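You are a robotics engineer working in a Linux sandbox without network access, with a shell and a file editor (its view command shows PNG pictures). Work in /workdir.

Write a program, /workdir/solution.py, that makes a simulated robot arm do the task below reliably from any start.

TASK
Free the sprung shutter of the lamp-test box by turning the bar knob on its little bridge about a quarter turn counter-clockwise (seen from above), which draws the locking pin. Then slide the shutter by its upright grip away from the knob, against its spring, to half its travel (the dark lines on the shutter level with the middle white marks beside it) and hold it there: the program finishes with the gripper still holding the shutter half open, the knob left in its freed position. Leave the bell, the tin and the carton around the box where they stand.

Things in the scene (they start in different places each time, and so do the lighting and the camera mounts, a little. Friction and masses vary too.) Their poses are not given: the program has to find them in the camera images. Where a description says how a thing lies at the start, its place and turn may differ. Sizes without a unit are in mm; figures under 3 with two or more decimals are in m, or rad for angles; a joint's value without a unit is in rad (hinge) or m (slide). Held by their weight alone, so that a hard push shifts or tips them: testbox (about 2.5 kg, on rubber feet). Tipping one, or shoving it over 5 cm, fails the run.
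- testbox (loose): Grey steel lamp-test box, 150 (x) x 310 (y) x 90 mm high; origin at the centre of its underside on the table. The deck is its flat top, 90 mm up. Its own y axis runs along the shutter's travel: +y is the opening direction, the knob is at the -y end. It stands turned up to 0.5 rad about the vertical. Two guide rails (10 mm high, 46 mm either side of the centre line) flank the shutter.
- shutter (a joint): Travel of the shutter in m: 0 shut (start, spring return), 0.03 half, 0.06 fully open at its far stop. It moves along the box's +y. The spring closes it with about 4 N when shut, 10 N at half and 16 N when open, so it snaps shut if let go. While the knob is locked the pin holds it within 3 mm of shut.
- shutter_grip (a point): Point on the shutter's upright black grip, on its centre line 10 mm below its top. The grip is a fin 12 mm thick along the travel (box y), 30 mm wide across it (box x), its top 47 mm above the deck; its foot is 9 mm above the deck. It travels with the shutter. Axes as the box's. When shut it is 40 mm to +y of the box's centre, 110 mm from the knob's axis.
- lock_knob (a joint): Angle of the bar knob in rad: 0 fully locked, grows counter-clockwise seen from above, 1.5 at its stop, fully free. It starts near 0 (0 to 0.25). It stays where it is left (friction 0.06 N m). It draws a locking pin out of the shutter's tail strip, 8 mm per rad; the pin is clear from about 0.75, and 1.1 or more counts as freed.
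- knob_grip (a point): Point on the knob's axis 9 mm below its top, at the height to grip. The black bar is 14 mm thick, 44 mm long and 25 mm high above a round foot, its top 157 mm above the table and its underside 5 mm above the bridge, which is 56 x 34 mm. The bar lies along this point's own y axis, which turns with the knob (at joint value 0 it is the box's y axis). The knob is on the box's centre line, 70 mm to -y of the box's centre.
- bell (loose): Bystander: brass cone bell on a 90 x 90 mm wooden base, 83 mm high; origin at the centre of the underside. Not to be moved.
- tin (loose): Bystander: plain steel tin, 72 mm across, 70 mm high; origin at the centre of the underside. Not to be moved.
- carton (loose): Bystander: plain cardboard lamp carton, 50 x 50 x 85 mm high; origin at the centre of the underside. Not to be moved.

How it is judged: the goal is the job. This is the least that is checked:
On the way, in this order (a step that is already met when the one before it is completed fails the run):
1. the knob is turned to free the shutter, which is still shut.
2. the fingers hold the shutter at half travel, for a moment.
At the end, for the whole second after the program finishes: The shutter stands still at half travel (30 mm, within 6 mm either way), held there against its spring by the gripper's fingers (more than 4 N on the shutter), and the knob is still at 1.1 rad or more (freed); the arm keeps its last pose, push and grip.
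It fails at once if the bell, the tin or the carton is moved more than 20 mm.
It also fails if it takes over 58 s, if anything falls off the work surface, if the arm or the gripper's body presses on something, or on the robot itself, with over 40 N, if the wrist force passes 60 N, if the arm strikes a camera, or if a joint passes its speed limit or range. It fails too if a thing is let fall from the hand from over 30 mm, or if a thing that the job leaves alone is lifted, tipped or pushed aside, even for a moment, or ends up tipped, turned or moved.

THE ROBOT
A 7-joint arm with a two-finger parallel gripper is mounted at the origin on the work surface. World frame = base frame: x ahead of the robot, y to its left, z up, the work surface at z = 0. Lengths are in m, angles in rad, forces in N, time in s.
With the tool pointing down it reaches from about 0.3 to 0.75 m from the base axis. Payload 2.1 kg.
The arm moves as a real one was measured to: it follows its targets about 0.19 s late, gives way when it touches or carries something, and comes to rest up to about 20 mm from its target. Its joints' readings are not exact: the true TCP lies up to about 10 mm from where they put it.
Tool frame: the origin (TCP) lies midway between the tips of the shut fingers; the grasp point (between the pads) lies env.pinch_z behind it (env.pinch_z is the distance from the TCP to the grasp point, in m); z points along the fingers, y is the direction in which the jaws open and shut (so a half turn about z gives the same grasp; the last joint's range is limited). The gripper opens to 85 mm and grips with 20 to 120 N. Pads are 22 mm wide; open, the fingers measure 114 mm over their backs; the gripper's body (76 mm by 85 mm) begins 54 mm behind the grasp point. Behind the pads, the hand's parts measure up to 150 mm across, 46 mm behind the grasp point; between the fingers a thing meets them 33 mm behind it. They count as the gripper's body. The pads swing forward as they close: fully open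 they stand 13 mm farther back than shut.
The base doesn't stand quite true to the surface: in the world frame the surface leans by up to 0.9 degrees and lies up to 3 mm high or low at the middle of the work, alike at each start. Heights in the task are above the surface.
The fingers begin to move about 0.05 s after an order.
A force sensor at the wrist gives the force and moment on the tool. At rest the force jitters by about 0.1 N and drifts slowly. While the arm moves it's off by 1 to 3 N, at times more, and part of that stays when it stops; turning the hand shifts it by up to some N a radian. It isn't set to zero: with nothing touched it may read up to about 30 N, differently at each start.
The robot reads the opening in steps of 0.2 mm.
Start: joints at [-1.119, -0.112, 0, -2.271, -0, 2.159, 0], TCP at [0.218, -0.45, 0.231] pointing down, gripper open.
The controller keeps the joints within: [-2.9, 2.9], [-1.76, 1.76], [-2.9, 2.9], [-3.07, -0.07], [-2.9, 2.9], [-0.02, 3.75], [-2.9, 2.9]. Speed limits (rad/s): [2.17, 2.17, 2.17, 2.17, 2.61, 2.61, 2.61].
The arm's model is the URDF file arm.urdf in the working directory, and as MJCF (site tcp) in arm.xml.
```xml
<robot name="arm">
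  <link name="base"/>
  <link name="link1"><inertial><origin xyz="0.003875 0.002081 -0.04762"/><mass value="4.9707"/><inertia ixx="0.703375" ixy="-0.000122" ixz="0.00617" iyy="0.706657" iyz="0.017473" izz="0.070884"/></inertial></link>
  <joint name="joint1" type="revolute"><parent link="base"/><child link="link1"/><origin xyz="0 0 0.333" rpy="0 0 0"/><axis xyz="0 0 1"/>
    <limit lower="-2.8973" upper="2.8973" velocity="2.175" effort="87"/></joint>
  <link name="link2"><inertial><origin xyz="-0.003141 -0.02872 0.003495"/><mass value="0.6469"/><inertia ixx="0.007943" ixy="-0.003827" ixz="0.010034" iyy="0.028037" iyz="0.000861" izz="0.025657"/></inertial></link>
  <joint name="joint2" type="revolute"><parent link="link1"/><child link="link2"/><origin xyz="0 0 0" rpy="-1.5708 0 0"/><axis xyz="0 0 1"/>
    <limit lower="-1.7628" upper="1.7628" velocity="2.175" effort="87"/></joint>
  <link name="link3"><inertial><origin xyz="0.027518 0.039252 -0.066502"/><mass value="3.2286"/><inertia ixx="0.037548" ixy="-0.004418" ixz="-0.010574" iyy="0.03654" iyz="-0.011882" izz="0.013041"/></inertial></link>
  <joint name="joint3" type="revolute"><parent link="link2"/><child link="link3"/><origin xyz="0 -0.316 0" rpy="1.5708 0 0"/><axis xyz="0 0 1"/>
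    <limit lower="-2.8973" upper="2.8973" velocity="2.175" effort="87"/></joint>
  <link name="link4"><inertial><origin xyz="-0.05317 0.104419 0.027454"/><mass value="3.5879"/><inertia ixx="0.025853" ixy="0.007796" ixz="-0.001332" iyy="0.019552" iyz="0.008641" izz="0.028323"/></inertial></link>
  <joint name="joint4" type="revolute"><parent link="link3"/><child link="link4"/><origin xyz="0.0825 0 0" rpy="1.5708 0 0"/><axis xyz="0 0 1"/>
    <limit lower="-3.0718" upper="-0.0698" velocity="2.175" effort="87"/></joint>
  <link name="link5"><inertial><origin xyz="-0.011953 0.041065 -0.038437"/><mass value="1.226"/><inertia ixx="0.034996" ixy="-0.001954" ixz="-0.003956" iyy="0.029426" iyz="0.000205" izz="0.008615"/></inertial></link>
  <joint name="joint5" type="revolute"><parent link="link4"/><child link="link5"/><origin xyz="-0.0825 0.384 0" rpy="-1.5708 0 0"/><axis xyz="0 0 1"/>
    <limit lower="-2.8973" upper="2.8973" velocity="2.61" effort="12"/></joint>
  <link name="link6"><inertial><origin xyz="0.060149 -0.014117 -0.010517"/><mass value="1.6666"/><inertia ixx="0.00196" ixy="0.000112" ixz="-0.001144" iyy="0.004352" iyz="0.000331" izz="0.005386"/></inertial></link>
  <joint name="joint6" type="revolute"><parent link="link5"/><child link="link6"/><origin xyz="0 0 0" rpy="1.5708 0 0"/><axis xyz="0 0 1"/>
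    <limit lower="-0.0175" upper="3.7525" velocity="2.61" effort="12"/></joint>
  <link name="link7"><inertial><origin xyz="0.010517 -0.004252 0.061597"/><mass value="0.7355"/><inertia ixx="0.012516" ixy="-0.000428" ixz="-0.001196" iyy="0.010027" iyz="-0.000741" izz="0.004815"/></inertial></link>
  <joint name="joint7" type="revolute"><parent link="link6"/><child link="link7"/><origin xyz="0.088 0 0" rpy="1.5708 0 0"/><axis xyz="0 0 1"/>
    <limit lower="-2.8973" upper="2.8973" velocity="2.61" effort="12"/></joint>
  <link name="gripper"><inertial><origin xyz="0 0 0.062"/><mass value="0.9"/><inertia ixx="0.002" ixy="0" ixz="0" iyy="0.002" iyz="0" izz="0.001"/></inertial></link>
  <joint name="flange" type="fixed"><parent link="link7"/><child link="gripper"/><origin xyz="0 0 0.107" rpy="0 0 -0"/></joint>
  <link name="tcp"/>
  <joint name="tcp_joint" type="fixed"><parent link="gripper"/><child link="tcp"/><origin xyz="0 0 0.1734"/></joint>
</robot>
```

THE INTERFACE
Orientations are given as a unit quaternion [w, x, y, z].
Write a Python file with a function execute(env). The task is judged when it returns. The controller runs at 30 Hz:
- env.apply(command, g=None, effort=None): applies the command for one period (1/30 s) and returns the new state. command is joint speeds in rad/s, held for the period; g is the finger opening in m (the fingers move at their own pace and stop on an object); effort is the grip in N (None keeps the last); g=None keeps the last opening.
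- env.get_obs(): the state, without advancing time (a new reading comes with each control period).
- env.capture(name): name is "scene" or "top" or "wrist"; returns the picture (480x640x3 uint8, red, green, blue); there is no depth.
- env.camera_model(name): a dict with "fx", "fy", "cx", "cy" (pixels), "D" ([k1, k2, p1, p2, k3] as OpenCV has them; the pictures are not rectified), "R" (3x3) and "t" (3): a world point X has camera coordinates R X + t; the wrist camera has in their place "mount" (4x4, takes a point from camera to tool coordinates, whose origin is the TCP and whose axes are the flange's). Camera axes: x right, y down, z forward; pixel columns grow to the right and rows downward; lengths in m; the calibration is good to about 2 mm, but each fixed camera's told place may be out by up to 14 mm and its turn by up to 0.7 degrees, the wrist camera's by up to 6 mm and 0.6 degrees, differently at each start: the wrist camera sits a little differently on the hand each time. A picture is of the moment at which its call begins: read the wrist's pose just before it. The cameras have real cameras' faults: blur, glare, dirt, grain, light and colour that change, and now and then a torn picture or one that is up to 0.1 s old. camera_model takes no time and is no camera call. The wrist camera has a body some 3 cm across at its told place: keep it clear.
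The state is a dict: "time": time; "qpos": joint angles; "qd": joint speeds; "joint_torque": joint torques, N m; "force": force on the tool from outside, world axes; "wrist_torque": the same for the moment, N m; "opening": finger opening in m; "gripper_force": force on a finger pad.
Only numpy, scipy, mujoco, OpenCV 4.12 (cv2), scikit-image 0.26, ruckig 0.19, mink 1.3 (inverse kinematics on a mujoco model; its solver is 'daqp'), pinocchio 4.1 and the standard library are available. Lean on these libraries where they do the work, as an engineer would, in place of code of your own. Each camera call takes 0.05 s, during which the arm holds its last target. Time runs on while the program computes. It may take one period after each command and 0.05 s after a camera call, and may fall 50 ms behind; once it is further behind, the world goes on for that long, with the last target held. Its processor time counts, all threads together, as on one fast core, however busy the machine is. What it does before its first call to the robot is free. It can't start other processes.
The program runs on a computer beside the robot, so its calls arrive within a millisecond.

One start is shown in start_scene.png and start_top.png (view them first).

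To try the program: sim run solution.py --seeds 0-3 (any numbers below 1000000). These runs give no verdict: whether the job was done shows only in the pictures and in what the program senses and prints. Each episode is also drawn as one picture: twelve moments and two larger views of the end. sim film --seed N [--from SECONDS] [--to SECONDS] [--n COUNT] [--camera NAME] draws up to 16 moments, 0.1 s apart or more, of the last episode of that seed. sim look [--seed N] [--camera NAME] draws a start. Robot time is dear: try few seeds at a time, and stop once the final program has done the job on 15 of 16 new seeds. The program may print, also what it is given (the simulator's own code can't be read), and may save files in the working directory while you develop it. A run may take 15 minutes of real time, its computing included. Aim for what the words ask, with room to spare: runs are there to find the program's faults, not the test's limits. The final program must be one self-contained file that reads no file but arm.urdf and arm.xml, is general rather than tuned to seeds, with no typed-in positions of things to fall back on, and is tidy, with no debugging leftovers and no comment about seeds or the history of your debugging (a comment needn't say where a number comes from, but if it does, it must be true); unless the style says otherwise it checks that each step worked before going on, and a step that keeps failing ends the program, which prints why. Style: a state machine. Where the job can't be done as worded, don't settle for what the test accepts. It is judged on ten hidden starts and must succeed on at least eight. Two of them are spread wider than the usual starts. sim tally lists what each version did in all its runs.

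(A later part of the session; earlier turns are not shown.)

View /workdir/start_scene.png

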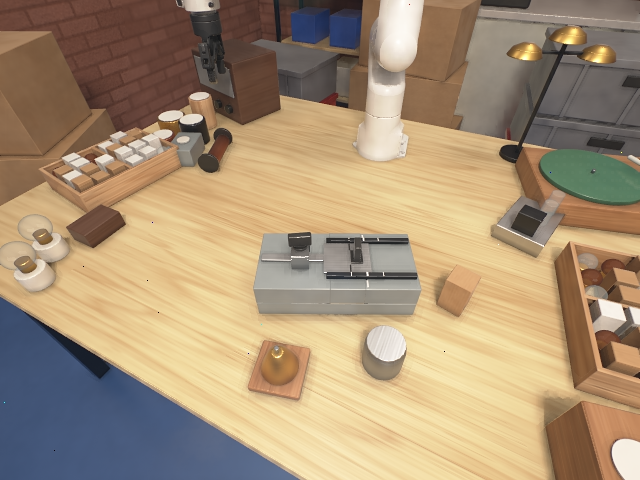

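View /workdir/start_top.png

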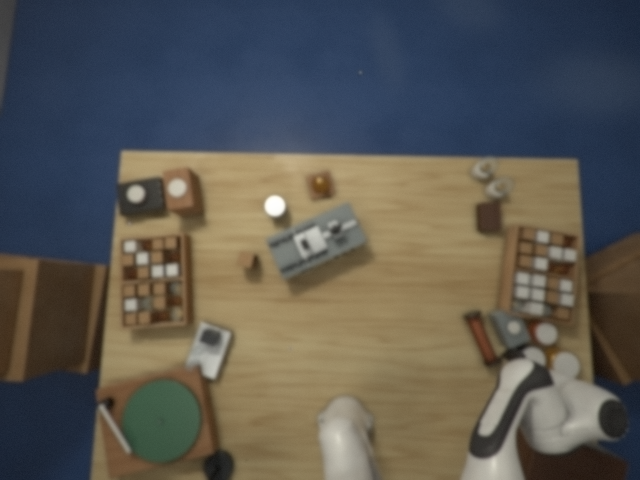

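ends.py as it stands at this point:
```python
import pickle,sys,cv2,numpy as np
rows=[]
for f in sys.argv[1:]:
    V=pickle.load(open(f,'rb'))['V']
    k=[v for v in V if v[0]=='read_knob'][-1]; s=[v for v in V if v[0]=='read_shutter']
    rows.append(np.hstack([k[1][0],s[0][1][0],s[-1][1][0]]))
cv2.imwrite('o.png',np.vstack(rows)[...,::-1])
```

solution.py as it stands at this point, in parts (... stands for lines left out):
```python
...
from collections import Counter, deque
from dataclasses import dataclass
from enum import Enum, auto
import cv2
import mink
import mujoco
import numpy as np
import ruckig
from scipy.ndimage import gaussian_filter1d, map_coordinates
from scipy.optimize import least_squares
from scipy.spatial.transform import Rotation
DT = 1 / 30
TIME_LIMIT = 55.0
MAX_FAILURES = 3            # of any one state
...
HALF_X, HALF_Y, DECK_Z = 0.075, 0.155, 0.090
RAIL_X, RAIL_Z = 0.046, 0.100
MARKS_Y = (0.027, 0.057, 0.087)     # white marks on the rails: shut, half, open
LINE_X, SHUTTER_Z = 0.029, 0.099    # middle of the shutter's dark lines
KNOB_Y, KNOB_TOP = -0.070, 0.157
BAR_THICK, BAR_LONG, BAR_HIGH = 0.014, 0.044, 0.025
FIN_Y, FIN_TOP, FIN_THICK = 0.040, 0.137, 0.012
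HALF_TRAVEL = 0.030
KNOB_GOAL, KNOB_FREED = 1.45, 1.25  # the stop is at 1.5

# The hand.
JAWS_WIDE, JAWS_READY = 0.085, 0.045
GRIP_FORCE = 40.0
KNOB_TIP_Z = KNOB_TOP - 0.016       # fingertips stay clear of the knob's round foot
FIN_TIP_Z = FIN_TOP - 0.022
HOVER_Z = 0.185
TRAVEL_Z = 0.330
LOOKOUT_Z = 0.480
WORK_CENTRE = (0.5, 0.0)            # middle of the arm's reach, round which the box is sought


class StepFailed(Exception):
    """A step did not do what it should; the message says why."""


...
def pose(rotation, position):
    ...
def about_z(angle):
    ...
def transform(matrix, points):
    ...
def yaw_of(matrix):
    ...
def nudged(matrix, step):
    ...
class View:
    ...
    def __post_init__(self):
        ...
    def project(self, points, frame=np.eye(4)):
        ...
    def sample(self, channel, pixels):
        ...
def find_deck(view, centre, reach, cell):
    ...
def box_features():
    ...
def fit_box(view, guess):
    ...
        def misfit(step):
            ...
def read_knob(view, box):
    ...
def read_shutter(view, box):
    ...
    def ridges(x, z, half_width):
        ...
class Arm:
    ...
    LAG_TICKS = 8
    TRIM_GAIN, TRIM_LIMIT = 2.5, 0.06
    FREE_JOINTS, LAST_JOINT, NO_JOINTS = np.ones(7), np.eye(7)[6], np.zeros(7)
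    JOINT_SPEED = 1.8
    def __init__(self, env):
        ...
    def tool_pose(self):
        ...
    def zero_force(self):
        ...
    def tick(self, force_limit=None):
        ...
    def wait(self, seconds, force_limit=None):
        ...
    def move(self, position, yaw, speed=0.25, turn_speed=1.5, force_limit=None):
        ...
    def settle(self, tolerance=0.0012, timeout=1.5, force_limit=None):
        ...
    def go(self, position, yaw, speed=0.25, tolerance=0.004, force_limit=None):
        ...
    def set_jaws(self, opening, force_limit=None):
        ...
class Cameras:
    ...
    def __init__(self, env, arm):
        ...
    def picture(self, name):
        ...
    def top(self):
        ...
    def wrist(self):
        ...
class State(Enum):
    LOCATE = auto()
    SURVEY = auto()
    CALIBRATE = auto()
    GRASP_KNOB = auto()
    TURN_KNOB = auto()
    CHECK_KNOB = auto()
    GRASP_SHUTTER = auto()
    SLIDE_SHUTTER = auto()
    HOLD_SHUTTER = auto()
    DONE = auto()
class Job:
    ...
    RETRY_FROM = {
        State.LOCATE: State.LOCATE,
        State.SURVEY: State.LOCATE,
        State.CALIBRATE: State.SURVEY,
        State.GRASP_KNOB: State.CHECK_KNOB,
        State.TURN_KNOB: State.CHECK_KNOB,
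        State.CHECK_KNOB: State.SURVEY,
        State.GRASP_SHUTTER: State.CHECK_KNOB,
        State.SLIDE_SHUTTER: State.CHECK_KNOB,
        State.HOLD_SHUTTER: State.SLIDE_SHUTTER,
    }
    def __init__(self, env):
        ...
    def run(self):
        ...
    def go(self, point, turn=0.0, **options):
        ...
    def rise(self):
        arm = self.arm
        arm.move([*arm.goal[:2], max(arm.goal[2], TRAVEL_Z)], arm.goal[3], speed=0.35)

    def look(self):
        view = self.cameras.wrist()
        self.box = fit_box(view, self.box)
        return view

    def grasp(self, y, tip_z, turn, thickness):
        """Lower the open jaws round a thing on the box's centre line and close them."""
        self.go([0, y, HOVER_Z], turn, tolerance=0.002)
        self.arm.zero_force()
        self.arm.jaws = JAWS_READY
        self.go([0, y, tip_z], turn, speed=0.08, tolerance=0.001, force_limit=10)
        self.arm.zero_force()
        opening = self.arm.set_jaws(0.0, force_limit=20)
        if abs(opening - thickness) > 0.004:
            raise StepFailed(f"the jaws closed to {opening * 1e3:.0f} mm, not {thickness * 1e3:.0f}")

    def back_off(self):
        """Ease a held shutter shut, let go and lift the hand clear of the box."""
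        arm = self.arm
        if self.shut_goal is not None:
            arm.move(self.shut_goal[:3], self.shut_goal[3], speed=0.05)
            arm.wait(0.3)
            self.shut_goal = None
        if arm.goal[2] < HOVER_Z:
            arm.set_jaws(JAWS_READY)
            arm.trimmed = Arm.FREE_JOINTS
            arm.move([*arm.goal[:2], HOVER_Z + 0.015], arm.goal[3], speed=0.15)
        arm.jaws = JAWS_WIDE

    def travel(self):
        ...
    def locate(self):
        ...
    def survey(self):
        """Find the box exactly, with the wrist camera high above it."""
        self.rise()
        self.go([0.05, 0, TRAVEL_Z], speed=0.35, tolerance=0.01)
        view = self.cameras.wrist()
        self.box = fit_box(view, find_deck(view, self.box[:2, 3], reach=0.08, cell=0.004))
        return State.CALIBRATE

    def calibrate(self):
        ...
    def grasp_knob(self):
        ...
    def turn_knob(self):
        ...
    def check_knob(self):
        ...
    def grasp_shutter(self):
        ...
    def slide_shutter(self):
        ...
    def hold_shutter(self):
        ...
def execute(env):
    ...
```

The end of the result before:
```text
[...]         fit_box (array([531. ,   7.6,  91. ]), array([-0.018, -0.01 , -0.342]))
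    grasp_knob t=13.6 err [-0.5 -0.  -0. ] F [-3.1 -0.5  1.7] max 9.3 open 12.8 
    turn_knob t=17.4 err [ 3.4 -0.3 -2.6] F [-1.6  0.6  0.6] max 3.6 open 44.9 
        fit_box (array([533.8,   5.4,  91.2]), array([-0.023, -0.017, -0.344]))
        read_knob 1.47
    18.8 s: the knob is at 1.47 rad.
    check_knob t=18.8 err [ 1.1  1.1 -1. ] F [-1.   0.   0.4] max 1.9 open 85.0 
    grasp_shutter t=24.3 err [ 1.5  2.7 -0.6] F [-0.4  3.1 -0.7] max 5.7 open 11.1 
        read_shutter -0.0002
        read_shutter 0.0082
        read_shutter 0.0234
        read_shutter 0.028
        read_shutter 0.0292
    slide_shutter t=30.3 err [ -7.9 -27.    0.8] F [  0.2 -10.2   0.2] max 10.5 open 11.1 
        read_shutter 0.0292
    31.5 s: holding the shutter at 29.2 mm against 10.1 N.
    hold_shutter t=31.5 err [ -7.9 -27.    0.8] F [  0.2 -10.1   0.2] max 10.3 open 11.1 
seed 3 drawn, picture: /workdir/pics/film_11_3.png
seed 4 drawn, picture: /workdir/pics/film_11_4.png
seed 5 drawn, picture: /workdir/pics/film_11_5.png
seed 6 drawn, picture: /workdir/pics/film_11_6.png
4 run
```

```bash
cd /workdir; python3 - <<'E'
s=open('solution.py').read()
def rep(a,b):
    global s
    assert a in s,a
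    s=s.replace(a,b)
a=s.index('        self.go([0, y, HOVER_Z], turn, tolerance=0.002)'); b=s.index("        if abs(opening - thickness)")
s=s[:a]+'''        arm = self.arm
        self.go([0, y, HOVER_Z], turn, tolerance=0.002)
        arm.zero_force()
        arm.jaws = JAWS_READY
        arm.go(arm.goal[:3] - [0, 0, HOVER_Z - tip_z], arm.goal[3], speed=0.08, tolerance=0.0012,
               force_limit=10)
        arm.zero_force()
        for jaws in np.arange(JAWS_READY, thickness, -CLOSING_SPEED * DT):
            arm.jaws = jaws
            arm.tick(force_limit=20)
        opening = arm.set_jaws(0.0, force_limit=20)
'''+s[b:]
rep("GRIP_FORCE = 40.0\n","GRIP_FORCE = 40.0\nCLOSING_SPEED = 0.05\n")
open('solution.py','w').write(s)
E
cat solution.py dbg_tail.py > dbg.py
cat dbg.py > fault.py; cat >> fault.py <<'E'
# injected faults: blind top camera, first knob turn too short, shutter line unreadable
_top=Cameras.top
def _blind(s):
    v=_top(s); return View(np.full_like(v.image,128),v.lens,v.world_to_camera,v.clear)
Cameras.top=_blind
_turn=Job.turn_knob
def _short(s):
    global KNOB_GOAL
    KNOB_GOAL=1.45 if s.turns else .6
    return _turn(s)
Job.turn_knob=_short
def read_shutter(v,b): raise StepFailed('injected')
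def execute(env): Job(env).run()
E
sim run fault.py --seeds 7; sim run dbg.py --seeds 3,5| grep -v "find_deck\|locate\|fit_box\|read_"
```

```text
seed 7: ran (46.12 s, 0.5 s of it while the program computed)
  peaks (forces smoothed over 0.04 s; joint_speed as a share of its limit): {'wrist_N': 11.14, 'joint_speed': 0.57}
  printed:
    locate t=0.0 err [0. 0. 0.] F 0 max 0.0 open 85.3 
    0.0 s: LOCATE failed: nothing in the picture looks like the box (score 0.00).
        find_deck (array([678.,  -2.,  90.]), array([ 0.  ,  0.  , -0.64]))
    locate t=3.6 err [-3.1 -3.6 -3.7] F [-0.8 -0.  -0. ] max 4.5 open 85.0 
        find_deck (array([686.,  14.,  90.]), array([ 0.  ,  0.  , -0.64]))
        fit_box (array([686.7,  14.3,  85.8]), array([-0.02 , -0.018, -0.64 ]))
    survey t=5.9 err [ 2.4 -0.1 -7. ] F [-0.3  0.1  0.2] max 2.5 open 85.0 
        fit_box (array([684.7,  18.8,  87.1]), array([-0.017, -0.017, -0.634]))
        fit_box (array([681.7,  19. ,  87. ]), array([-0.021, -0.023, -0.633]))
        read_knob 0.08
    calibrate t=10.6 err [-1.5  0.9  0.9] F [ 0.2 -0.2  0.1] max 2.2 open 85.0 [-78.7  -9.2]
        fit_box (array([682.5,  23.5,  88. ]), array([-0.016, -0.023, -0.628]))
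    grasp_knob t=16.3 err [-0.5  0.5  0.8] F [-3.6 -2.1  2.1] max 6.8 open 12.9 
    turn_knob t=19.5 err [ 3.8 -0.3 -2.4] F [ 0.  -0.2  0.5] max 5.8 open 44.9 
        fit_box (array([684.5,  21.1,  87.7]), array([-0.016, -0.025, -0.633]))
        read_knob 0.61
    21.4 s: the knob is at 0.61 rad.
    check_knob t=21.4 err [ 2.5 -0.8 -1.2] F [-0.5  0.4  0.1] max 2.5 open 85.0 
        fit_box (array([682. ,  23.9,  87.4]), array([-0.017, -0.02 , -0.628]))
    grasp_knob t=28.1 err [-0.3 -0.   0.3] F [-3.  -2.   2.1] max 7.5 open 12.9 
    turn_knob t=31.5 err [ 3.4 -0.2 -1.4] F [-0.   0.8  0.5] max 4.7 open 44.9 
        fit_box (array([684.5,  21.2,  87.7]), array([-0.017, -0.025, -0.633]))
        read_knob 1.46
    33.2 s: the knob is at 1.46 rad.
    check_knob t=33.2 err [ 0.9 -0.3 -0.7] F [-0.4  0.2 -0.2] max 1.8 open 85.0 
    grasp_shutter t=38.0 err [0.7 0.8 1. ] F [-1.7  0.1  3.6] max 5.3 open 11.2 
    Going by the joint readings: injected.
    Going by the joint readings: injected.
    Going by the joint readings: injected.
    Going by the joint readings: injected.
    Going by the joint readings: injected.
    slide_shutter t=43.5 err [-12.9 -19.6   1.9] F [ -2.4 -10.6   3.2] max 11.3 open 11.2 
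    Going by the joint readings: injected.
    44.7 s: holding the shutter at 29.8 mm against 10.6 N.
    hold_shutter t=44.7 err [-12.9 -19.6   1.9] F [ -2.4 -10.6   3. ] max 11.3 open 11.2 
seed 7 drawn, picture: /workdir/pics/film_12_7.png
1 run
seed 3: ran (33.2 s, 0.38 s of it while the program computed)
  peaks (forces smoothed over 0.04 s; joint_speed as a share of its limit): {'wrist_N': 10.51, 'joint_speed': 0.57}
  printed:
    survey t=3.2 err [ 0.4 -6.  -0.9] F [-0.5  0.  -0.4] max 3.9 open 85.0 
    calibrate t=7.3 err [ 2.7 -2.1 -0.1] F [-0.3 -0.3 -0.4] max 2.0 open 85.0 [-78.1  -7.7]
    grasp_knob t=14.2 err [ 0.3 -0.2  0.2] F [-1.8  2.2  2. ] max 3.5 open 12.8 
    turn_knob t=18.3 err [ 2.6 -1.6 -1.3] F [0.8 0.5 1.2] max 4.4 open 44.9 
    19.8 s: the knob is at 1.47 rad.
    check_knob t=19.8 err [-2.9  2.2  0.7] F [0.1 0.3 0.2] max 1.4 open 85.0 
    grasp_shutter t=25.7 err [ 0.8  2.5 -0.3] F [-1.7  1.1  3. ] max 7.7 open 11.2 
    slide_shutter t=30.6 err [  8.3 -19.5   1.2] F [ -1.3 -10.7   1.7] max 11.0 open 11.2 
    31.7 s: holding the shutter at 29.0 mm against 10.5 N.
    hold_shutter t=31.7 err [  8.3 -19.5   1.2] F [ -1.3 -10.5   1.7] max 10.9 open 11.2 
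seed 5: ran (35.0 s, 0.3 s of it while the program computed)
  peaks (forces smoothed over 0.04 s; joint_speed as a share of its limit): {'wrist_N': 10.51, 'joint_speed': 0.57}
  printed:
    survey t=3.7 err [ 0.3 -4.5 -2.5] F [ 0.  -0.2 -0.3] max 3.2 open 85.0 
    calibrate t=8.2 err [-0.7 -1.6  0.9] F [0.5 0.1 0.1] max 2.2 open 85.0 [-74.   -5.9]
    grasp_knob t=14.0 err [-0.2  0.2 -0.2] F [-2.7 -1.2  2.1] max 9.0 open 13.1 
    turn_knob t=18.2 err [ 2.3  0.  -1.7] F [-0.5 -0.4  1.4] max 3.6 open 44.9 
    19.6 s: the knob is at 1.45 rad.
    check_knob t=19.6 err [ 1.6  0.9 -0.1] F [-0.  -0.7  0.2] max 1.9 open 85.0 
    grasp_shutter t=26.5 err [ 1.3  1.1 -0.5] F [0.5 0.7 0.1] max 4.7 open 11.4 
    slide_shutter t=32.4 err [ -6.9 -26.7   0.5] F [  1.2 -10.6   0.1] max 10.8 open 11.4 
    33.5 s: holding the shutter at 29.6 mm against 10.6 N.
    hold_shutter t=33.5 err [ -6.9 -26.7   0.5] F [  1.3 -10.6   0.1] max 10.7 open 11.4 
seed 3 drawn, picture: /workdir/pics/film_14_3.png
seed 5 drawn, picture: /workdir/pics/film_14_5.png
2 run
```

View /workdir/pics/film_12_7.png

```bash
cd /workdir; for s in 8 15 23 31 39 47; do sim look --seed $s --camera top; done | awk '{print $2}' > l.txt; python3 -c "
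import cv2,numpy as np
I=[cv2.imread(f.strip()) for f in open('l.txt')]
cv2.imwrite('o.png',np.vstack([np.hstack(I[:3]),np.hstack(I[3:])]))"
```

View /workdir/o.png

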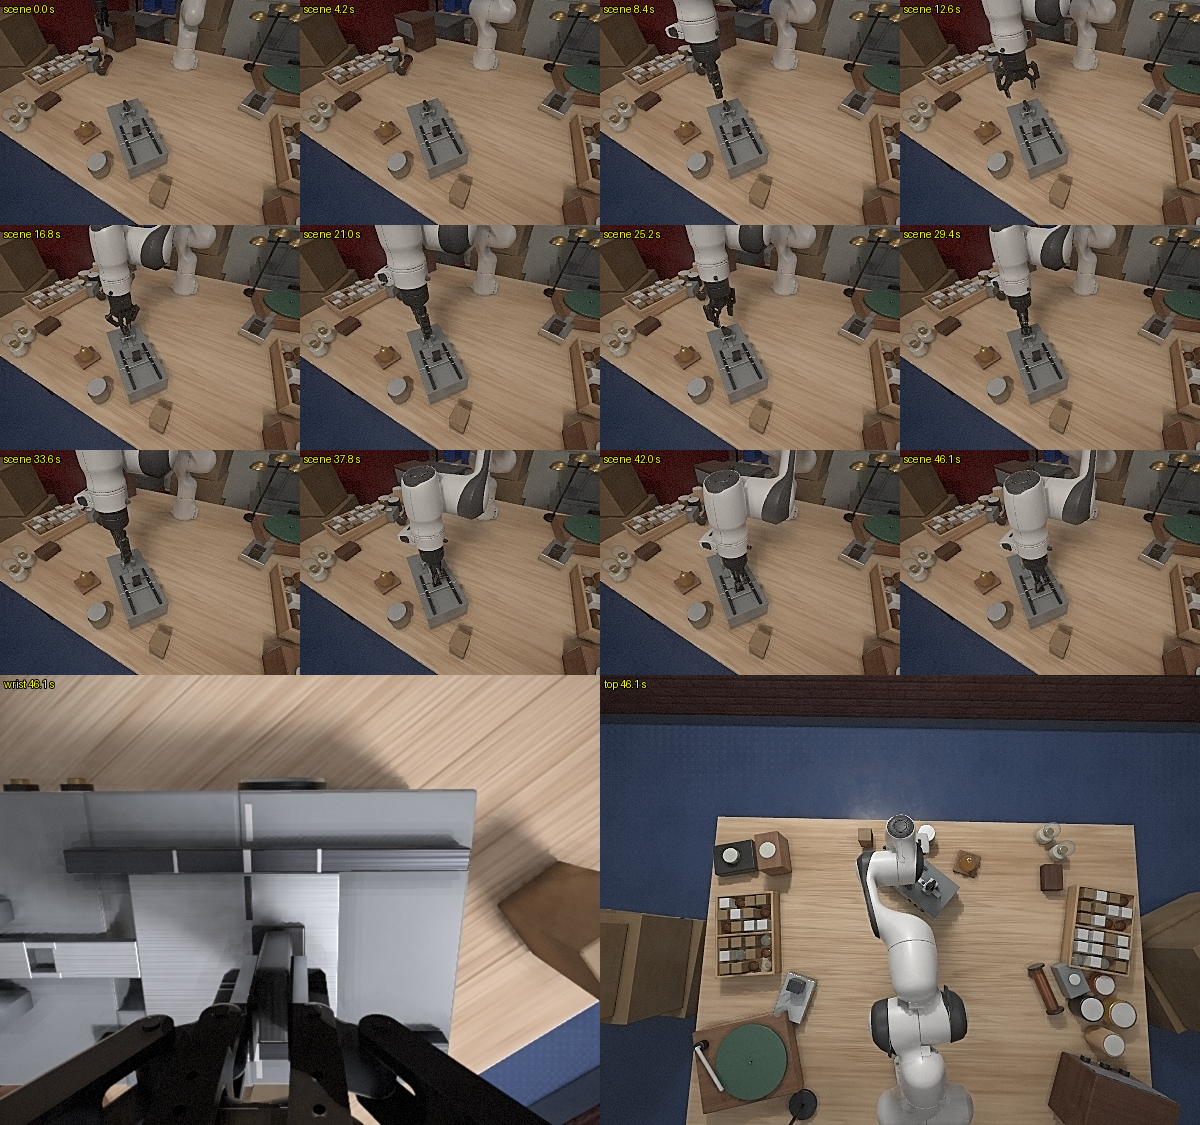

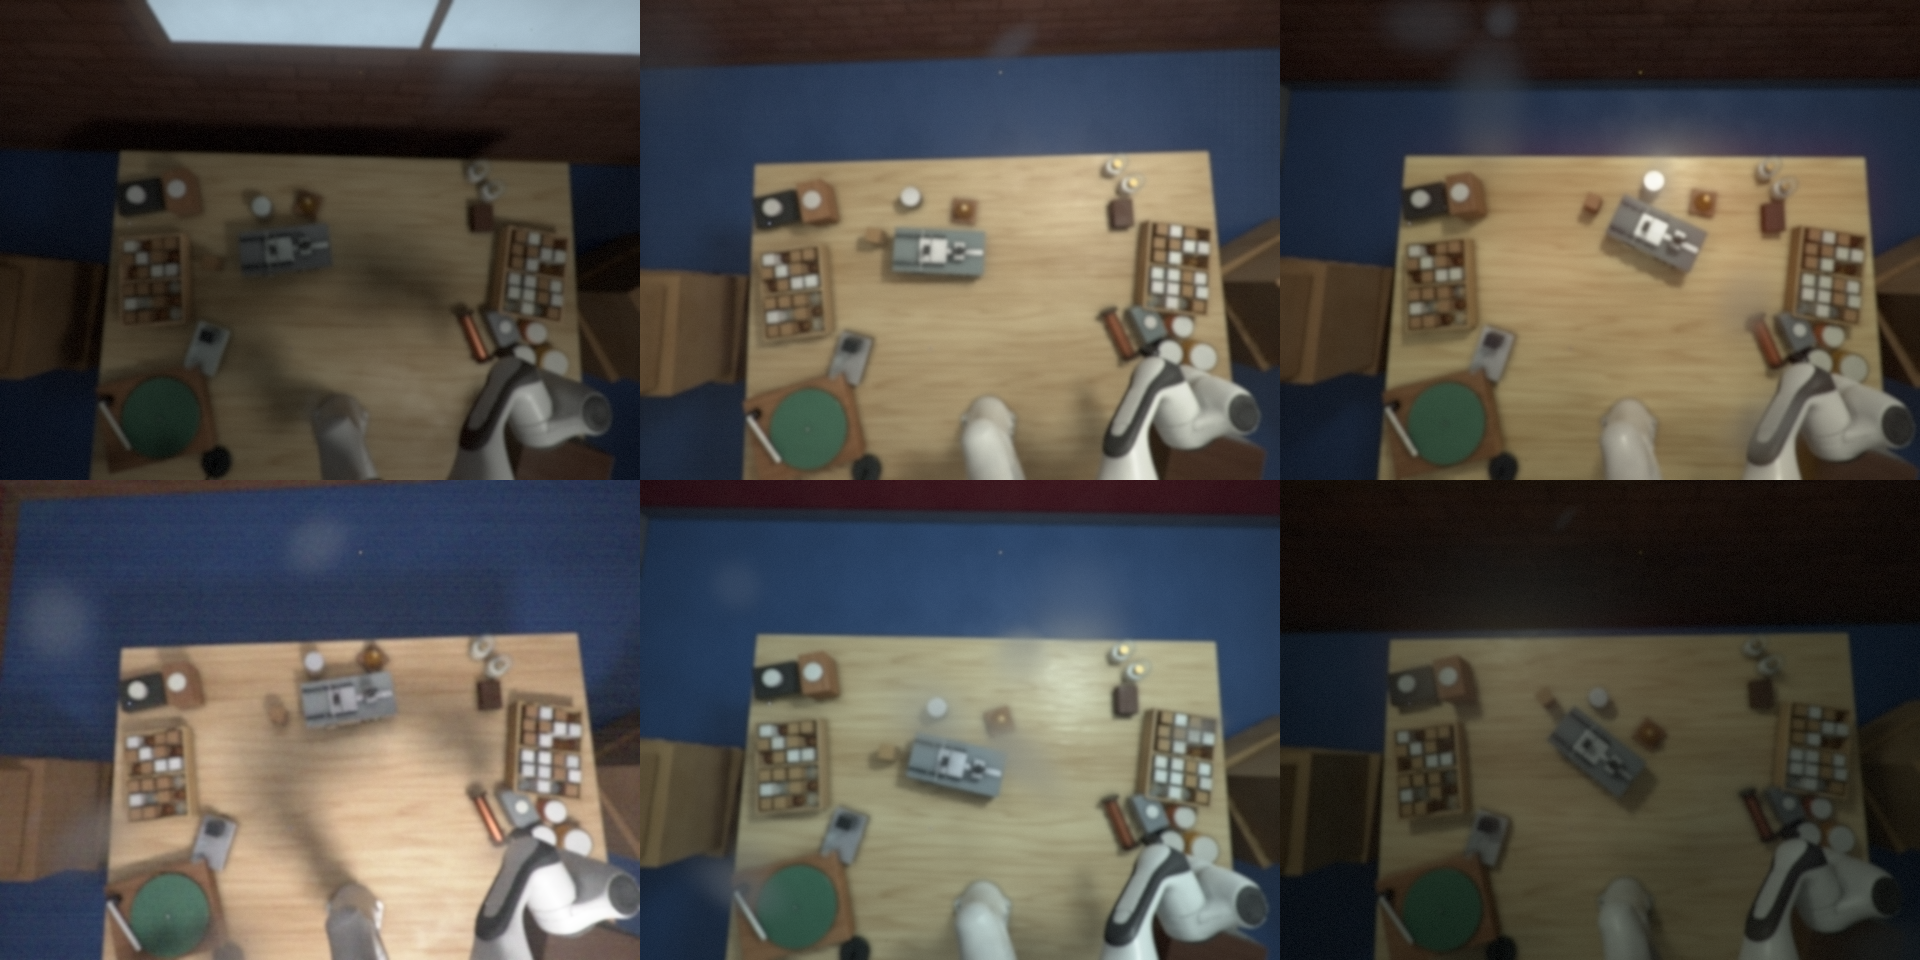

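```bash
cd /workdir; python3 - <<'E'
s=open('solution.py').read()
def rep(a,b):
    global s
    assert a in s,a
    s=s.replace(a,b)
rep('''        self.go([0.05, 0, TRAVEL_Z], speed=0.35, tolerance=0.01)
''','''        above = transform(self.box, [0.05, 0, TRAVEL_Z])
        above[:2] *= min(1.0, HIGH_REACH / np.linalg.norm(above[:2]))
        self.arm.go(above, yaw_of(self.box), speed=0.35, tolerance=0.01)
''')
rep("LOOKOUT_Z = 0.480\n","HIGH_REACH = 0.72                   # from the base axis, at TRAVEL_Z\nLOOKOUT_Z = 0.480\n")
open('solution.py','w').write(s)
E
rm -f data/run*; cat solution.py dbg_tail.py > dbg.py; sim run dbg.py --seeds 8,39,47 | grep -v "locate\|read_sh"; python3 ends.py data/run*
```

View /workdir/o.png

```text
seed 8: ran (33.96 s, 0.39 s of it while the program computed)
  peaks (forces smoothed over 0.04 s; joint_speed as a share of its limit): {'wrist_N': 10.44, 'joint_speed': 0.57}
  printed:
        find_deck (array([564., 202.,  90.]), array([0.  , 0.  , 0.12]))
        find_deck (array([580., 190.,  90.]), array([0.  , 0.  , 0.16]))
        fit_box (array([578.9, 193.1,  87.1]), array([-0.018, -0.013,  0.154]))
    survey t=4.3 err [ 1.9 -3.4 -2.4] F [ 1.1  0.2 -0.2] max 3.8 open 85.0 
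        fit_box (array([574.7, 195.2,  87.6]), array([-0.019, -0.009,  0.16 ]))
        fit_box (array([572.4, 192.4,  87.5]), array([-0.019, -0.018,  0.16 ]))
        read_knob 0.22
    calibrate t=8.9 err [-1.1 -1.6  0.8] F [0.1 0.6 0.1] max 2.2 open 85.0 [-79.5  -8.9]
        fit_box (array([569.9, 196.9,  87.7]), array([-0.015, -0.016,  0.163]))
    grasp_knob t=14.7 err [0.3 0.8 0.2] F [-3.6 -0.6  1.6] max 4.0 open 12.9 
    turn_knob t=18.6 err [ 2.7  0.1 -1. ] F [ 1.5 -0.7  0.8] max 4.2 open 44.9 
        fit_box (array([572.3, 196.4,  88. ]), array([-0.016, -0.013,  0.161]))
        read_knob 1.46
    20.0 s: the knob is at 1.46 rad.
    check_knob t=20.0 err [ 1.1 -1.3 -2.2] F [ 1.1 -0.3 -0.3] max 2.5 open 85.0 
    grasp_shutter t=25.3 err [ 0.1  2.9 -0.4] F [-0.8  0.7  1.4] max 3.7 open 11.2 
    slide_shutter t=31.3 err [  5.7 -25.2   0.6] F [  0.7 -10.6   1.3] max 10.8 open 11.2 
    32.5 s: holding the shutter at 29.4 mm against 10.7 N.
    hold_shutter t=32.5 err [  5.7 -25.2   0.5] F [  0.7 -10.7   1.3] max 10.9 open 11.2 
seed 39: ran (35.12 s, 0.38 s of it while the program computed)
  peaks (forces smoothed over 0.04 s; joint_speed as a share of its limit): {'wrist_N': 10.68, 'joint_speed': 0.57}
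  printed:
        find_deck (array([462.,  94.,  90.]), array([ 0. ,  0. , -0.2]))
        find_deck (array([474.,  82.,  90.]), array([ 0.  ,  0.  , -0.16]))
        fit_box (array([472.7,  82.9,  86.1]), array([-0.021, -0.011, -0.18 ]))
    survey t=3.8 err [ 1.4 -3.7 -2. ] F [-0.6 -0.1 -0.1] max 2.6 open 85.0 
        fit_box (array([468.5,  86.8,  86.7]), array([-0.021, -0.011, -0.175]))
        fit_box (array([471.7,  83.6,  87.2]), array([-0.015, -0.015, -0.173]))
        read_knob 0.16
    calibrate t=8.2 err [-0.2 -1.3  1.3] F [ 0.1  0.2 -0. ] max 2.1 open 85.0 [-76.4  -5.1]
        fit_box (array([466.4,  86.3,  87.2]), array([-0.013, -0.01 , -0.171]))
    grasp_knob t=14.2 err [-0.4 -0.  -0.3] F [-3.  -0.8  1.7] max 9.4 open 12.9 
    turn_knob t=18.1 err [ 2.9  0.4 -2.5] F [-0.5  0.   0.3] max 4.0 open 44.9 
        fit_box (array([469.2,  84.7,  87.1]), array([-0.02 , -0.014, -0.173]))
        read_knob 1.46
    19.5 s: the knob is at 1.46 rad.
    check_knob t=19.5 err [ 1.8  0.7 -0.1] F [-0.3 -0.3  0.2] max 2.3 open 85.0 
    grasp_shutter t=26.4 err [ 1.5  1.8 -0.1] F [ 0.8  1.4 -0.9] max 6.9 open 11.2 
    slide_shutter t=32.5 err [ -2.3 -26.5   1. ] F [  2.5 -10.6  -0.4] max 10.9 open 11.2 
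    33.6 s: holding the shutter at 29.4 mm against 10.6 N.
    hold_shutter t=33.6 err [ -2.3 -26.5   1. ] F [  2.5 -10.6  -0.3] max 11.0 open 11.2 
seed 47: ran (33.27 s, 0.4 s of it while the program computed)
  peaks (forces smoothed over 0.04 s; joint_speed as a share of its limit): {'wrist_N': 11.12, 'joint_speed': 0.57}
  printed:
        find_deck (array([516., 100.,  90.]), array([ 0.  ,  0.  , -0.68]))
        find_deck (array([516.,  80.,  90.]), array([ 0.  ,  0.  , -0.64]))
        fit_box (array([514.8,  78.4,  81. ]), array([-0.005, -0.013, -0.661]))
    survey t=3.8 err [ 0.1 -4.8 -2.2] F [ 0.   0.5 -0. ] max 2.9 open 85.0 
        fit_box (array([510.7,  83. ,  82.7]), array([-0.006, -0.012, -0.656]))
        fit_box (array([511.5,  81.1,  82.2]), array([-0.013, -0.034, -0.655]))
        read_knob 0.25
    calibrate t=8.3 err [-0.7 -1.5  0.7] F [-0.3  0.3 -0.1] max 1.8 open 85.0 [-76.7  -8. ]
        fit_box (array([509.7,  84.9,  83.3]), array([-0.009, -0.025, -0.65 ]))
    grasp_knob t=15.2 err [-0.5  1.   0.5] F [-0.9  0.3 -1.4] max 8.3 open 13.1 
    turn_knob t=19.1 err [2.1 0.6 0. ] F [0.5 0.6 1.2] max 4.9 open 44.9 
        fit_box (array([511.1,  82.7,  82.8]), array([-0.003, -0.021, -0.655]))
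        read_knob 1.46
    20.5 s: the knob is at 1.46 rad.
    check_knob t=20.5 err [ 2.6  0.9 -0.5] F [0.1 0.2 0.1] max 2.2 open 85.0 
    grasp_shutter t=25.1 err [1.  0.5 0.6] F [-0.9 -0.5  2.5] max 3.3 open 11.2 
    slide_shutter t=30.6 err [-13.  -19.7   0.8] F [ -0.6 -10.7   3.5] max 11.5 open 11.2 
    31.8 s: holding the shutter at 29.8 mm against 10.7 N.
    hold_shutter t=31.8 err [-13.  -19.7   0.8] F [ -0.5 -10.7   3.6] max 11.4 open 11.2 
seed 8 drawn, picture: /workdir/pics/film_17_8.png
seed 39 drawn, picture: /workdir/pics/film_17_39.png
seed 47 drawn, picture: /workdir/pics/film_17_47.png
3 run
```

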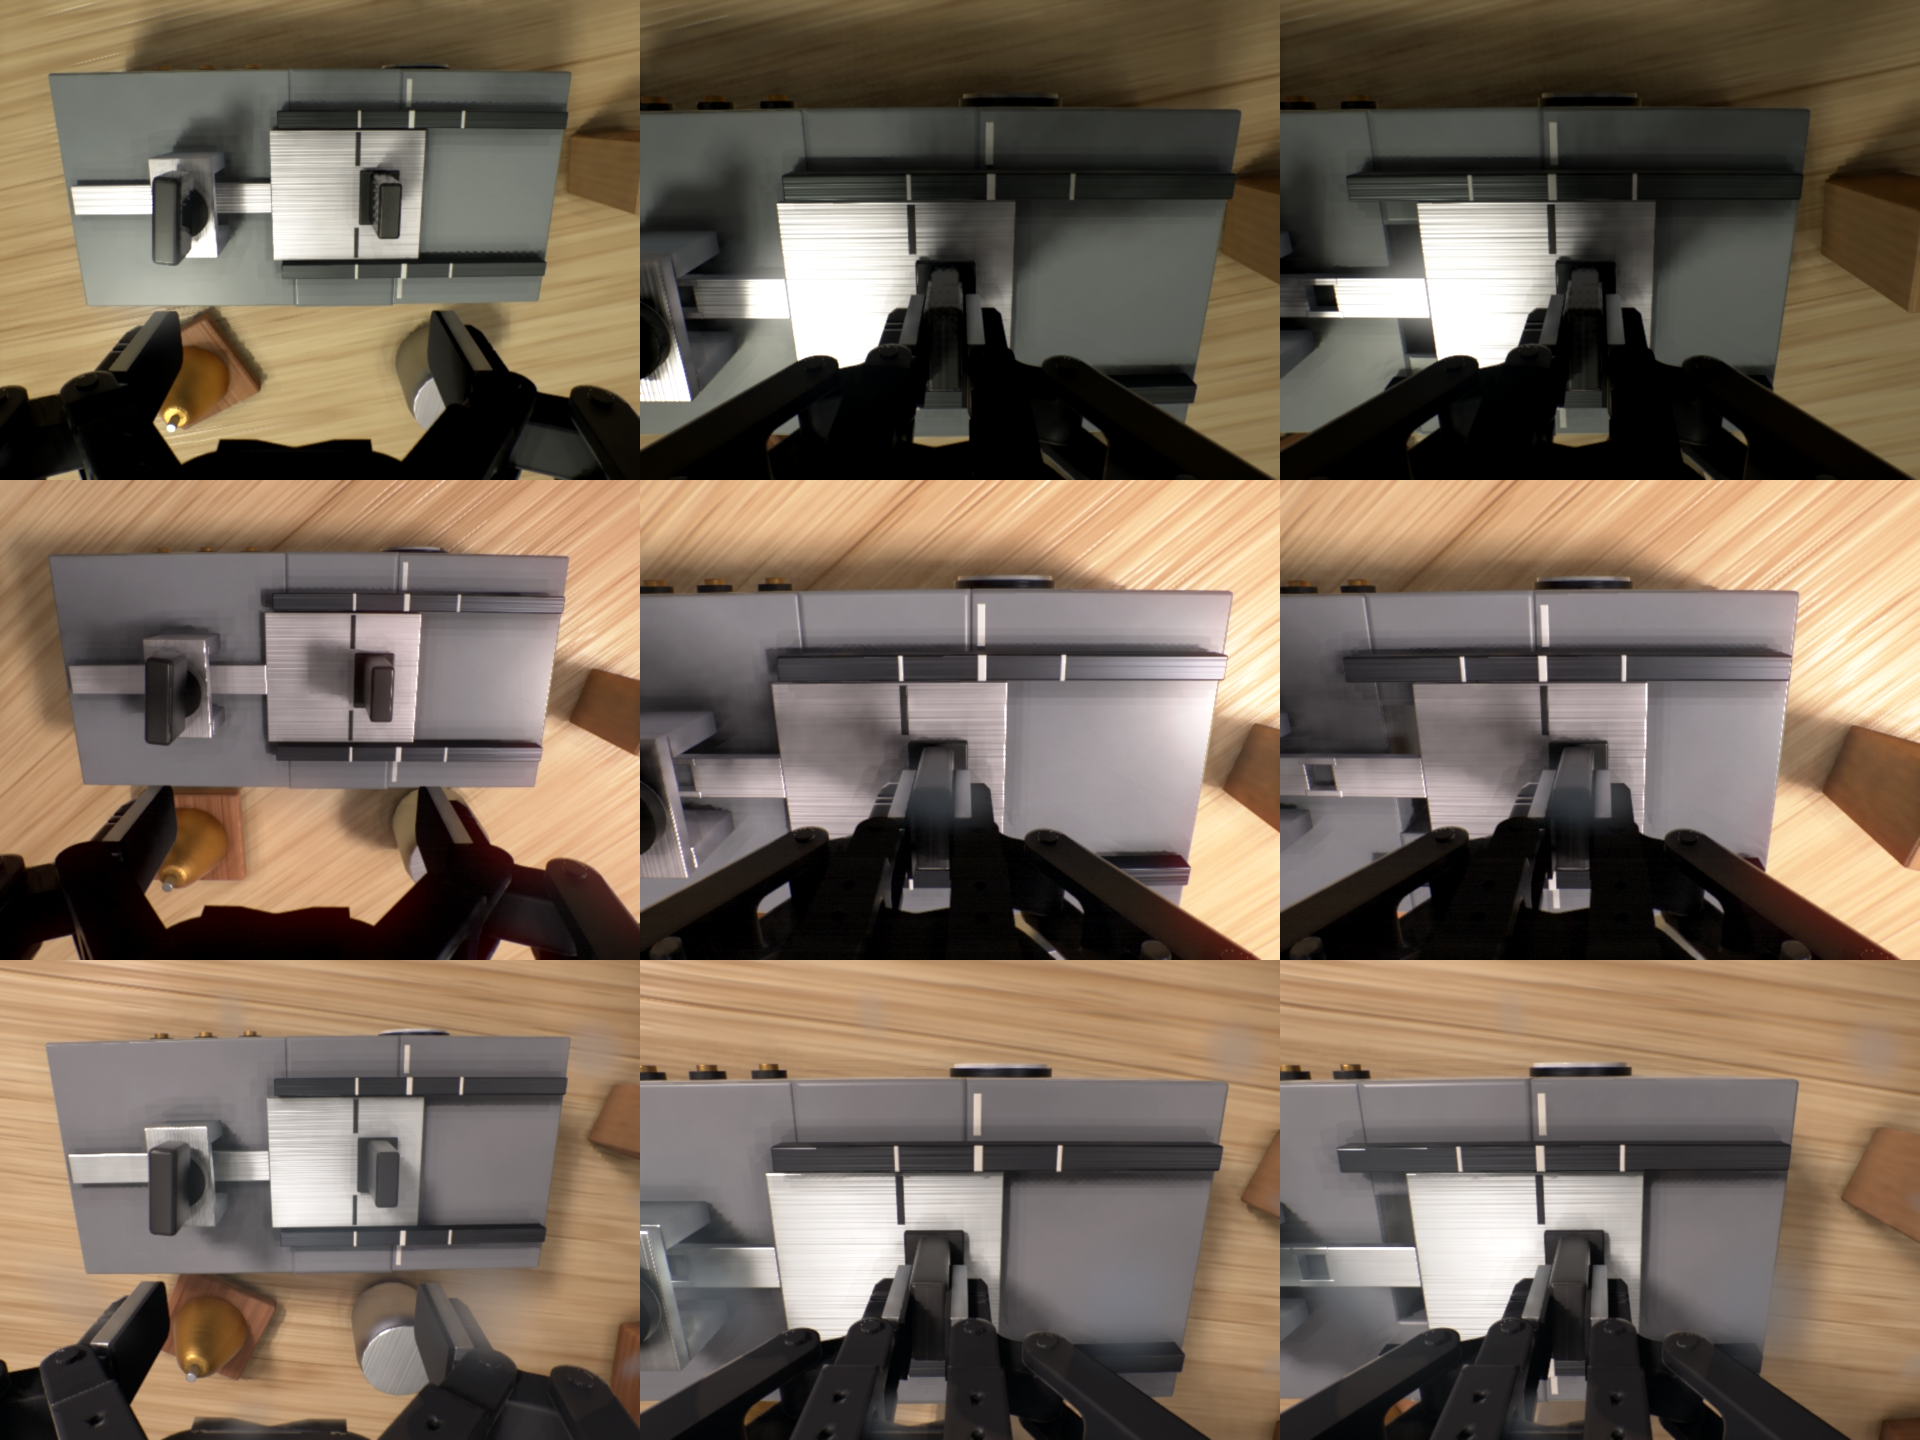

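```bash
cd /workdir; sed -n '/^# -* state machine/,$p' solution.py; awk 'length>104' solution.py; sim run solution.py --seeds 100-103
```

```text
# ----------------------------------------------------------------------- state machine

class State(Enum):
    LOCATE = auto()
    SURVEY = auto()
    CALIBRATE = auto()
    GRASP_KNOB = auto()
    TURN_KNOB = auto()
    CHECK_KNOB = auto()
    GRASP_SHUTTER = auto()
    SLIDE_SHUTTER = auto()
    HOLD_SHUTTER = auto()
    DONE = auto()


class Job:
    """Each state's method does one step, checks it and returns the next state.

    A step that fails raises StepFailed; the hand then backs off and the job goes on from the
    state that RETRY_FROM names.
    """
    RETRY_FROM = {
        State.LOCATE: State.LOCATE,
        State.SURVEY: State.LOCATE,
        State.CALIBRATE: State.SURVEY,
        State.GRASP_KNOB: State.CHECK_KNOB,
        State.TURN_KNOB: State.CHECK_KNOB,
        State.CHECK_KNOB: State.SURVEY,
        State.GRASP_SHUTTER: State.CHECK_KNOB,
        State.SLIDE_SHUTTER: State.CHECK_KNOB,
        State.HOLD_SHUTTER: State.SLIDE_SHUTTER,
    }

    def __init__(self, env):
        self.arm = Arm(env)
        self.cameras = Cameras(env, self.arm)
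        self.failures = Counter()
        self.box = None             # the box's pose in the world, as last seen
        self.knob = 0.0             # the knob's angle, as last seen
        self.turns = 0              # tries at turning the knob
        self.shut_goal = None       # the arm's goal when it took hold of the shut shutter
        self.shut_place = None      # and where the tool then was

    def run(self):
        state = State.LOCATE
        while state is not State.DONE:
            if self.arm.state["time"] > TIME_LIMIT:
                print(f"Stopped: out of time before {state.name}.")
                return
            try:
                state = getattr(self, state.name.lower())()
            except StepFailed as reason:
                self.failures[state] += 1
                print(f"{self.arm.state['time']:.1f} s: {state.name} failed: {reason}.")
                if self.failures[state] >= MAX_FAILURES:
                    print(f"Stopped: {state.name} keeps failing.")
                    return
                state = self.RETRY_FROM[state]
                if state is not State.SLIDE_SHUTTER:
                    self.back_off()

    # Helpers

    def go(self, point, turn=0.0, **options):
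        """Move the tool to a point and a yaw that are given in the box's frame."""
        self.arm.go(transform(self.box, point), yaw_of(self.box) + turn, **options)

    def rise(self):
        arm = self.arm
        arm.move([*arm.goal[:2], max(arm.goal[2], TRAVEL_Z)], arm.goal[3], speed=0.35)

    def look(self):
        view = self.cameras.wrist()
        self.box = fit_box(view, self.box)
        return view

    def grasp(self, y, tip_z, turn, thickness):
        """Lower the open jaws round a thing on the box's centre line and close them."""
        arm = self.arm
        self.go([0, y, HOVER_Z], turn, tolerance=0.002)
        arm.zero_force()
        arm.jaws = JAWS_READY
        arm.go(arm.goal[:3] - [0, 0, HOVER_Z - tip_z], arm.goal[3], speed=0.08, tolerance=0.0012,
               force_limit=10)
        arm.zero_force()
        for jaws in np.arange(JAWS_READY, thickness, -CLOSING_SPEED * DT):
            arm.jaws = jaws
            arm.tick(force_limit=20)
        opening = arm.set_jaws(0.0, force_limit=20)
        if abs(opening - thickness) > 0.004:
            raise StepFailed(f"the jaws closed to {opening * 1e3:.0f} mm, not {thickness * 1e3:.0f}")

    def back_off(self):
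        """Ease a held shutter shut, let go and lift the hand clear of the box."""
        arm = self.arm
        if self.shut_goal is not None:
            arm.move(self.shut_goal[:3], self.shut_goal[3], speed=0.05)
            arm.wait(0.3)
            self.shut_goal = None
        if arm.goal[2] < HOVER_Z:
            arm.set_jaws(JAWS_READY)
            arm.trimmed = Arm.FREE_JOINTS
            arm.move([*arm.goal[:2], HOVER_Z + 0.015], arm.goal[3], speed=0.15)
        arm.jaws = JAWS_WIDE

    def travel(self):
        """The held shutter's travel: as seen, or else as far as the hand has carried it."""
        if abs(self.arm.state["opening"] - FIN_THICK) > 0.004:
            raise StepFailed("the shutter's grip is no longer between the fingers")
        try:
            return read_shutter(self.cameras.wrist(), self.box)
        except StepFailed as reason:
            print(f"Going by the joint readings: {reason}.")
            return (self.arm.tool_pose()[:3, 3] - self.shut_place) @ self.box[:3, 1]

    # States

    def locate(self):
        """Find the box roughly with the top camera or, if that has failed, the wrist camera."""
        if (self.failures[State.LOCATE] + self.failures[State.SURVEY]) % 2:
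            self.rise()
            self.arm.go([*WORK_CENTRE, LOOKOUT_Z], 0.0, speed=0.35, tolerance=0.01)
            view = self.cameras.wrist()
        else:
            view = self.cameras.top()
        self.box = find_deck(view, WORK_CENTRE, reach=0.42, cell=0.006)
        return State.SURVEY

    def survey(self):
        """Find the box exactly, with the wrist camera high above it."""
        self.rise()
        above = transform(self.box, [0.05, 0, TRAVEL_Z])
        above[:2] *= min(1.0, HIGH_REACH / np.linalg.norm(above[:2]))
        self.arm.go(above, yaw_of(self.box), speed=0.35, tolerance=0.01)
        view = self.cameras.wrist()
        self.box = fit_box(view, find_deck(view, self.box[:2, 3], reach=0.08, cell=0.004))
        return State.CALIBRATE

    def calibrate(self):
        """Correct the wrist camera's place across the tool by turning the last joint alone:
        the box must seem to stand in the same place before and after."""
        arm = self.arm
        beneath = [0.025, -0.04, KNOB_TOP]
        self.go([*beneath[:2], 0.24])
        self.look()
        tool_before, point_before = arm.tool_pose(), transform(self.box, beneath)
        arm.move(arm.goal[:3], arm.goal[3] - np.pi / 2)
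        arm.wait(0.5)
        view = self.look()
        self.knob = read_knob(view, self.box)
        tool_after, point_after = arm.tool_pose(), transform(self.box, beneath)
        shift = np.linalg.solve((tool_before - tool_after)[:2, :2], (point_after - point_before)[:2])
        if np.linalg.norm(shift) > 0.012:
            raise StepFailed("the two views of the box disagree")
        self.cameras.mount[:2, 3] += shift
        self.box[:3, 3] += tool_after[:3, :2] @ shift
        return State.GRASP_KNOB if self.knob < KNOB_FREED else State.CHECK_KNOB

    def grasp_knob(self):
        turn = self.knob - np.pi / 2        # jaws across the bar
        self.go([0.01, KNOB_Y, HOVER_Z + 0.01], turn)
        self.look()
        self.grasp(KNOB_Y, KNOB_TIP_Z, turn, BAR_THICK)
        return State.TURN_KNOB

    def turn_knob(self):
        arm = self.arm
        self.turns += 1
        arm.trimmed = Arm.LAST_JOINT
        arm.move(arm.goal[:3], yaw_of(self.box) + KNOB_GOAL - np.pi / 2, turn_speed=0.9,
                 force_limit=18)
        arm.wait(0.5, force_limit=18)
        self.back_off()
        return State.CHECK_KNOB

    def check_knob(self):
        self.go([0.025, -0.005, 0.21])
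        self.knob = read_knob(self.look(), self.box)
        print(f"{self.arm.state['time']:.1f} s: the knob is at {self.knob:.2f} rad.")
        if self.knob >= KNOB_FREED:
            return State.GRASP_SHUTTER
        if self.turns >= MAX_FAILURES:
            raise StepFailed("the knob will not stay turned")
        return State.GRASP_KNOB

    def grasp_shutter(self):
        self.grasp(FIN_Y, FIN_TIP_Z, 0.0, FIN_THICK)
        self.shut_goal, self.shut_place = self.arm.goal.copy(), self.arm.tool_pose()[:3, 3]
        return State.SLIDE_SHUTTER

    def slide_shutter(self):
        """Push along the box's y, a step at a time, until the line is level with the marks."""
        arm = self.arm
        for _ in range(12):
            error = HALF_TRAVEL - self.travel()
            if abs(error) < 0.001:
                return State.HOLD_SHUTTER
            arm.move(arm.goal[:3] + error * self.box[:3, 1], arm.goal[3], speed=0.03, force_limit=20)
            arm.wait(0.35, force_limit=20)
        raise StepFailed(f"the shutter stays {error * 1e3:.0f} mm from half travel")

    def hold_shutter(self):
        """Check that the shutter stays put, pressing on the fingers, with the arm at rest."""
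        self.arm.wait(1.0)
        travel, load = self.travel(), -self.arm.force @ self.box[:3, 1]
        if abs(travel - HALF_TRAVEL) > 0.002 or load < 4:
            raise StepFailed(f"the shutter is at {travel * 1e3:.1f} mm, pressing with {load:.1f} N")
        print(f"{self.arm.state['time']:.1f} s: holding the shutter at {travel * 1e3:.1f} mm "
              f"against {load:.1f} N.")
        return State.DONE


def execute(env):
    Job(env).run()
seed 100: ran (33.81 s, 0.34 s of it while the program computed)
  peaks (forces smoothed over 0.04 s; joint_speed as a share of its limit): {'wrist_N': 10.48, 'joint_speed': 0.57}
  printed:
    19.8 s: the knob is at 1.46 rad.
    32.4 s: holding the shutter at 29.2 mm against 10.5 N.
seed 101: ran (34.84 s, 0.34 s of it while the program computed)
  peaks (forces smoothed over 0.04 s; joint_speed as a share of its limit): {'wrist_N': 11.58, 'joint_speed': 0.57}
  printed:
    19.4 s: the knob is at 1.48 rad.
    33.4 s: holding the shutter at 29.2 mm against 10.1 N.
seed 102: ran (32.69 s, 0.33 s of it while the program computed)
  peaks (forces smoothed over 0.04 s; joint_speed as a share of its limit): {'wrist_N': 10.62, 'joint_speed': 0.57}
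  printed:
    19.7 s: the knob is at 1.44 rad.
    31.2 s: holding the shutter at 29.6 mm against 10.6 N.
seed 103: ran (32.91 s, 0.34 s of it while the program computed)
  peaks (forces smoothed over 0.04 s; joint_speed as a share of its limit): {'wrist_N': 10.65, 'joint_speed': 0.57}
  printed:
    19.1 s: the knob is at 1.46 rad.
    31.5 s: holding the shutter at 29.4 mm against 10.2 N.
seed 100 drawn, picture: /workdir/pics/film_21_100.png
seed 101 drawn, picture: /workdir/pics/film_21_101.png
seed 102 drawn, picture: /workdir/pics/film_21_102.png
seed 103 drawn, picture: /workdir/pics/film_21_103.png
4 run
```

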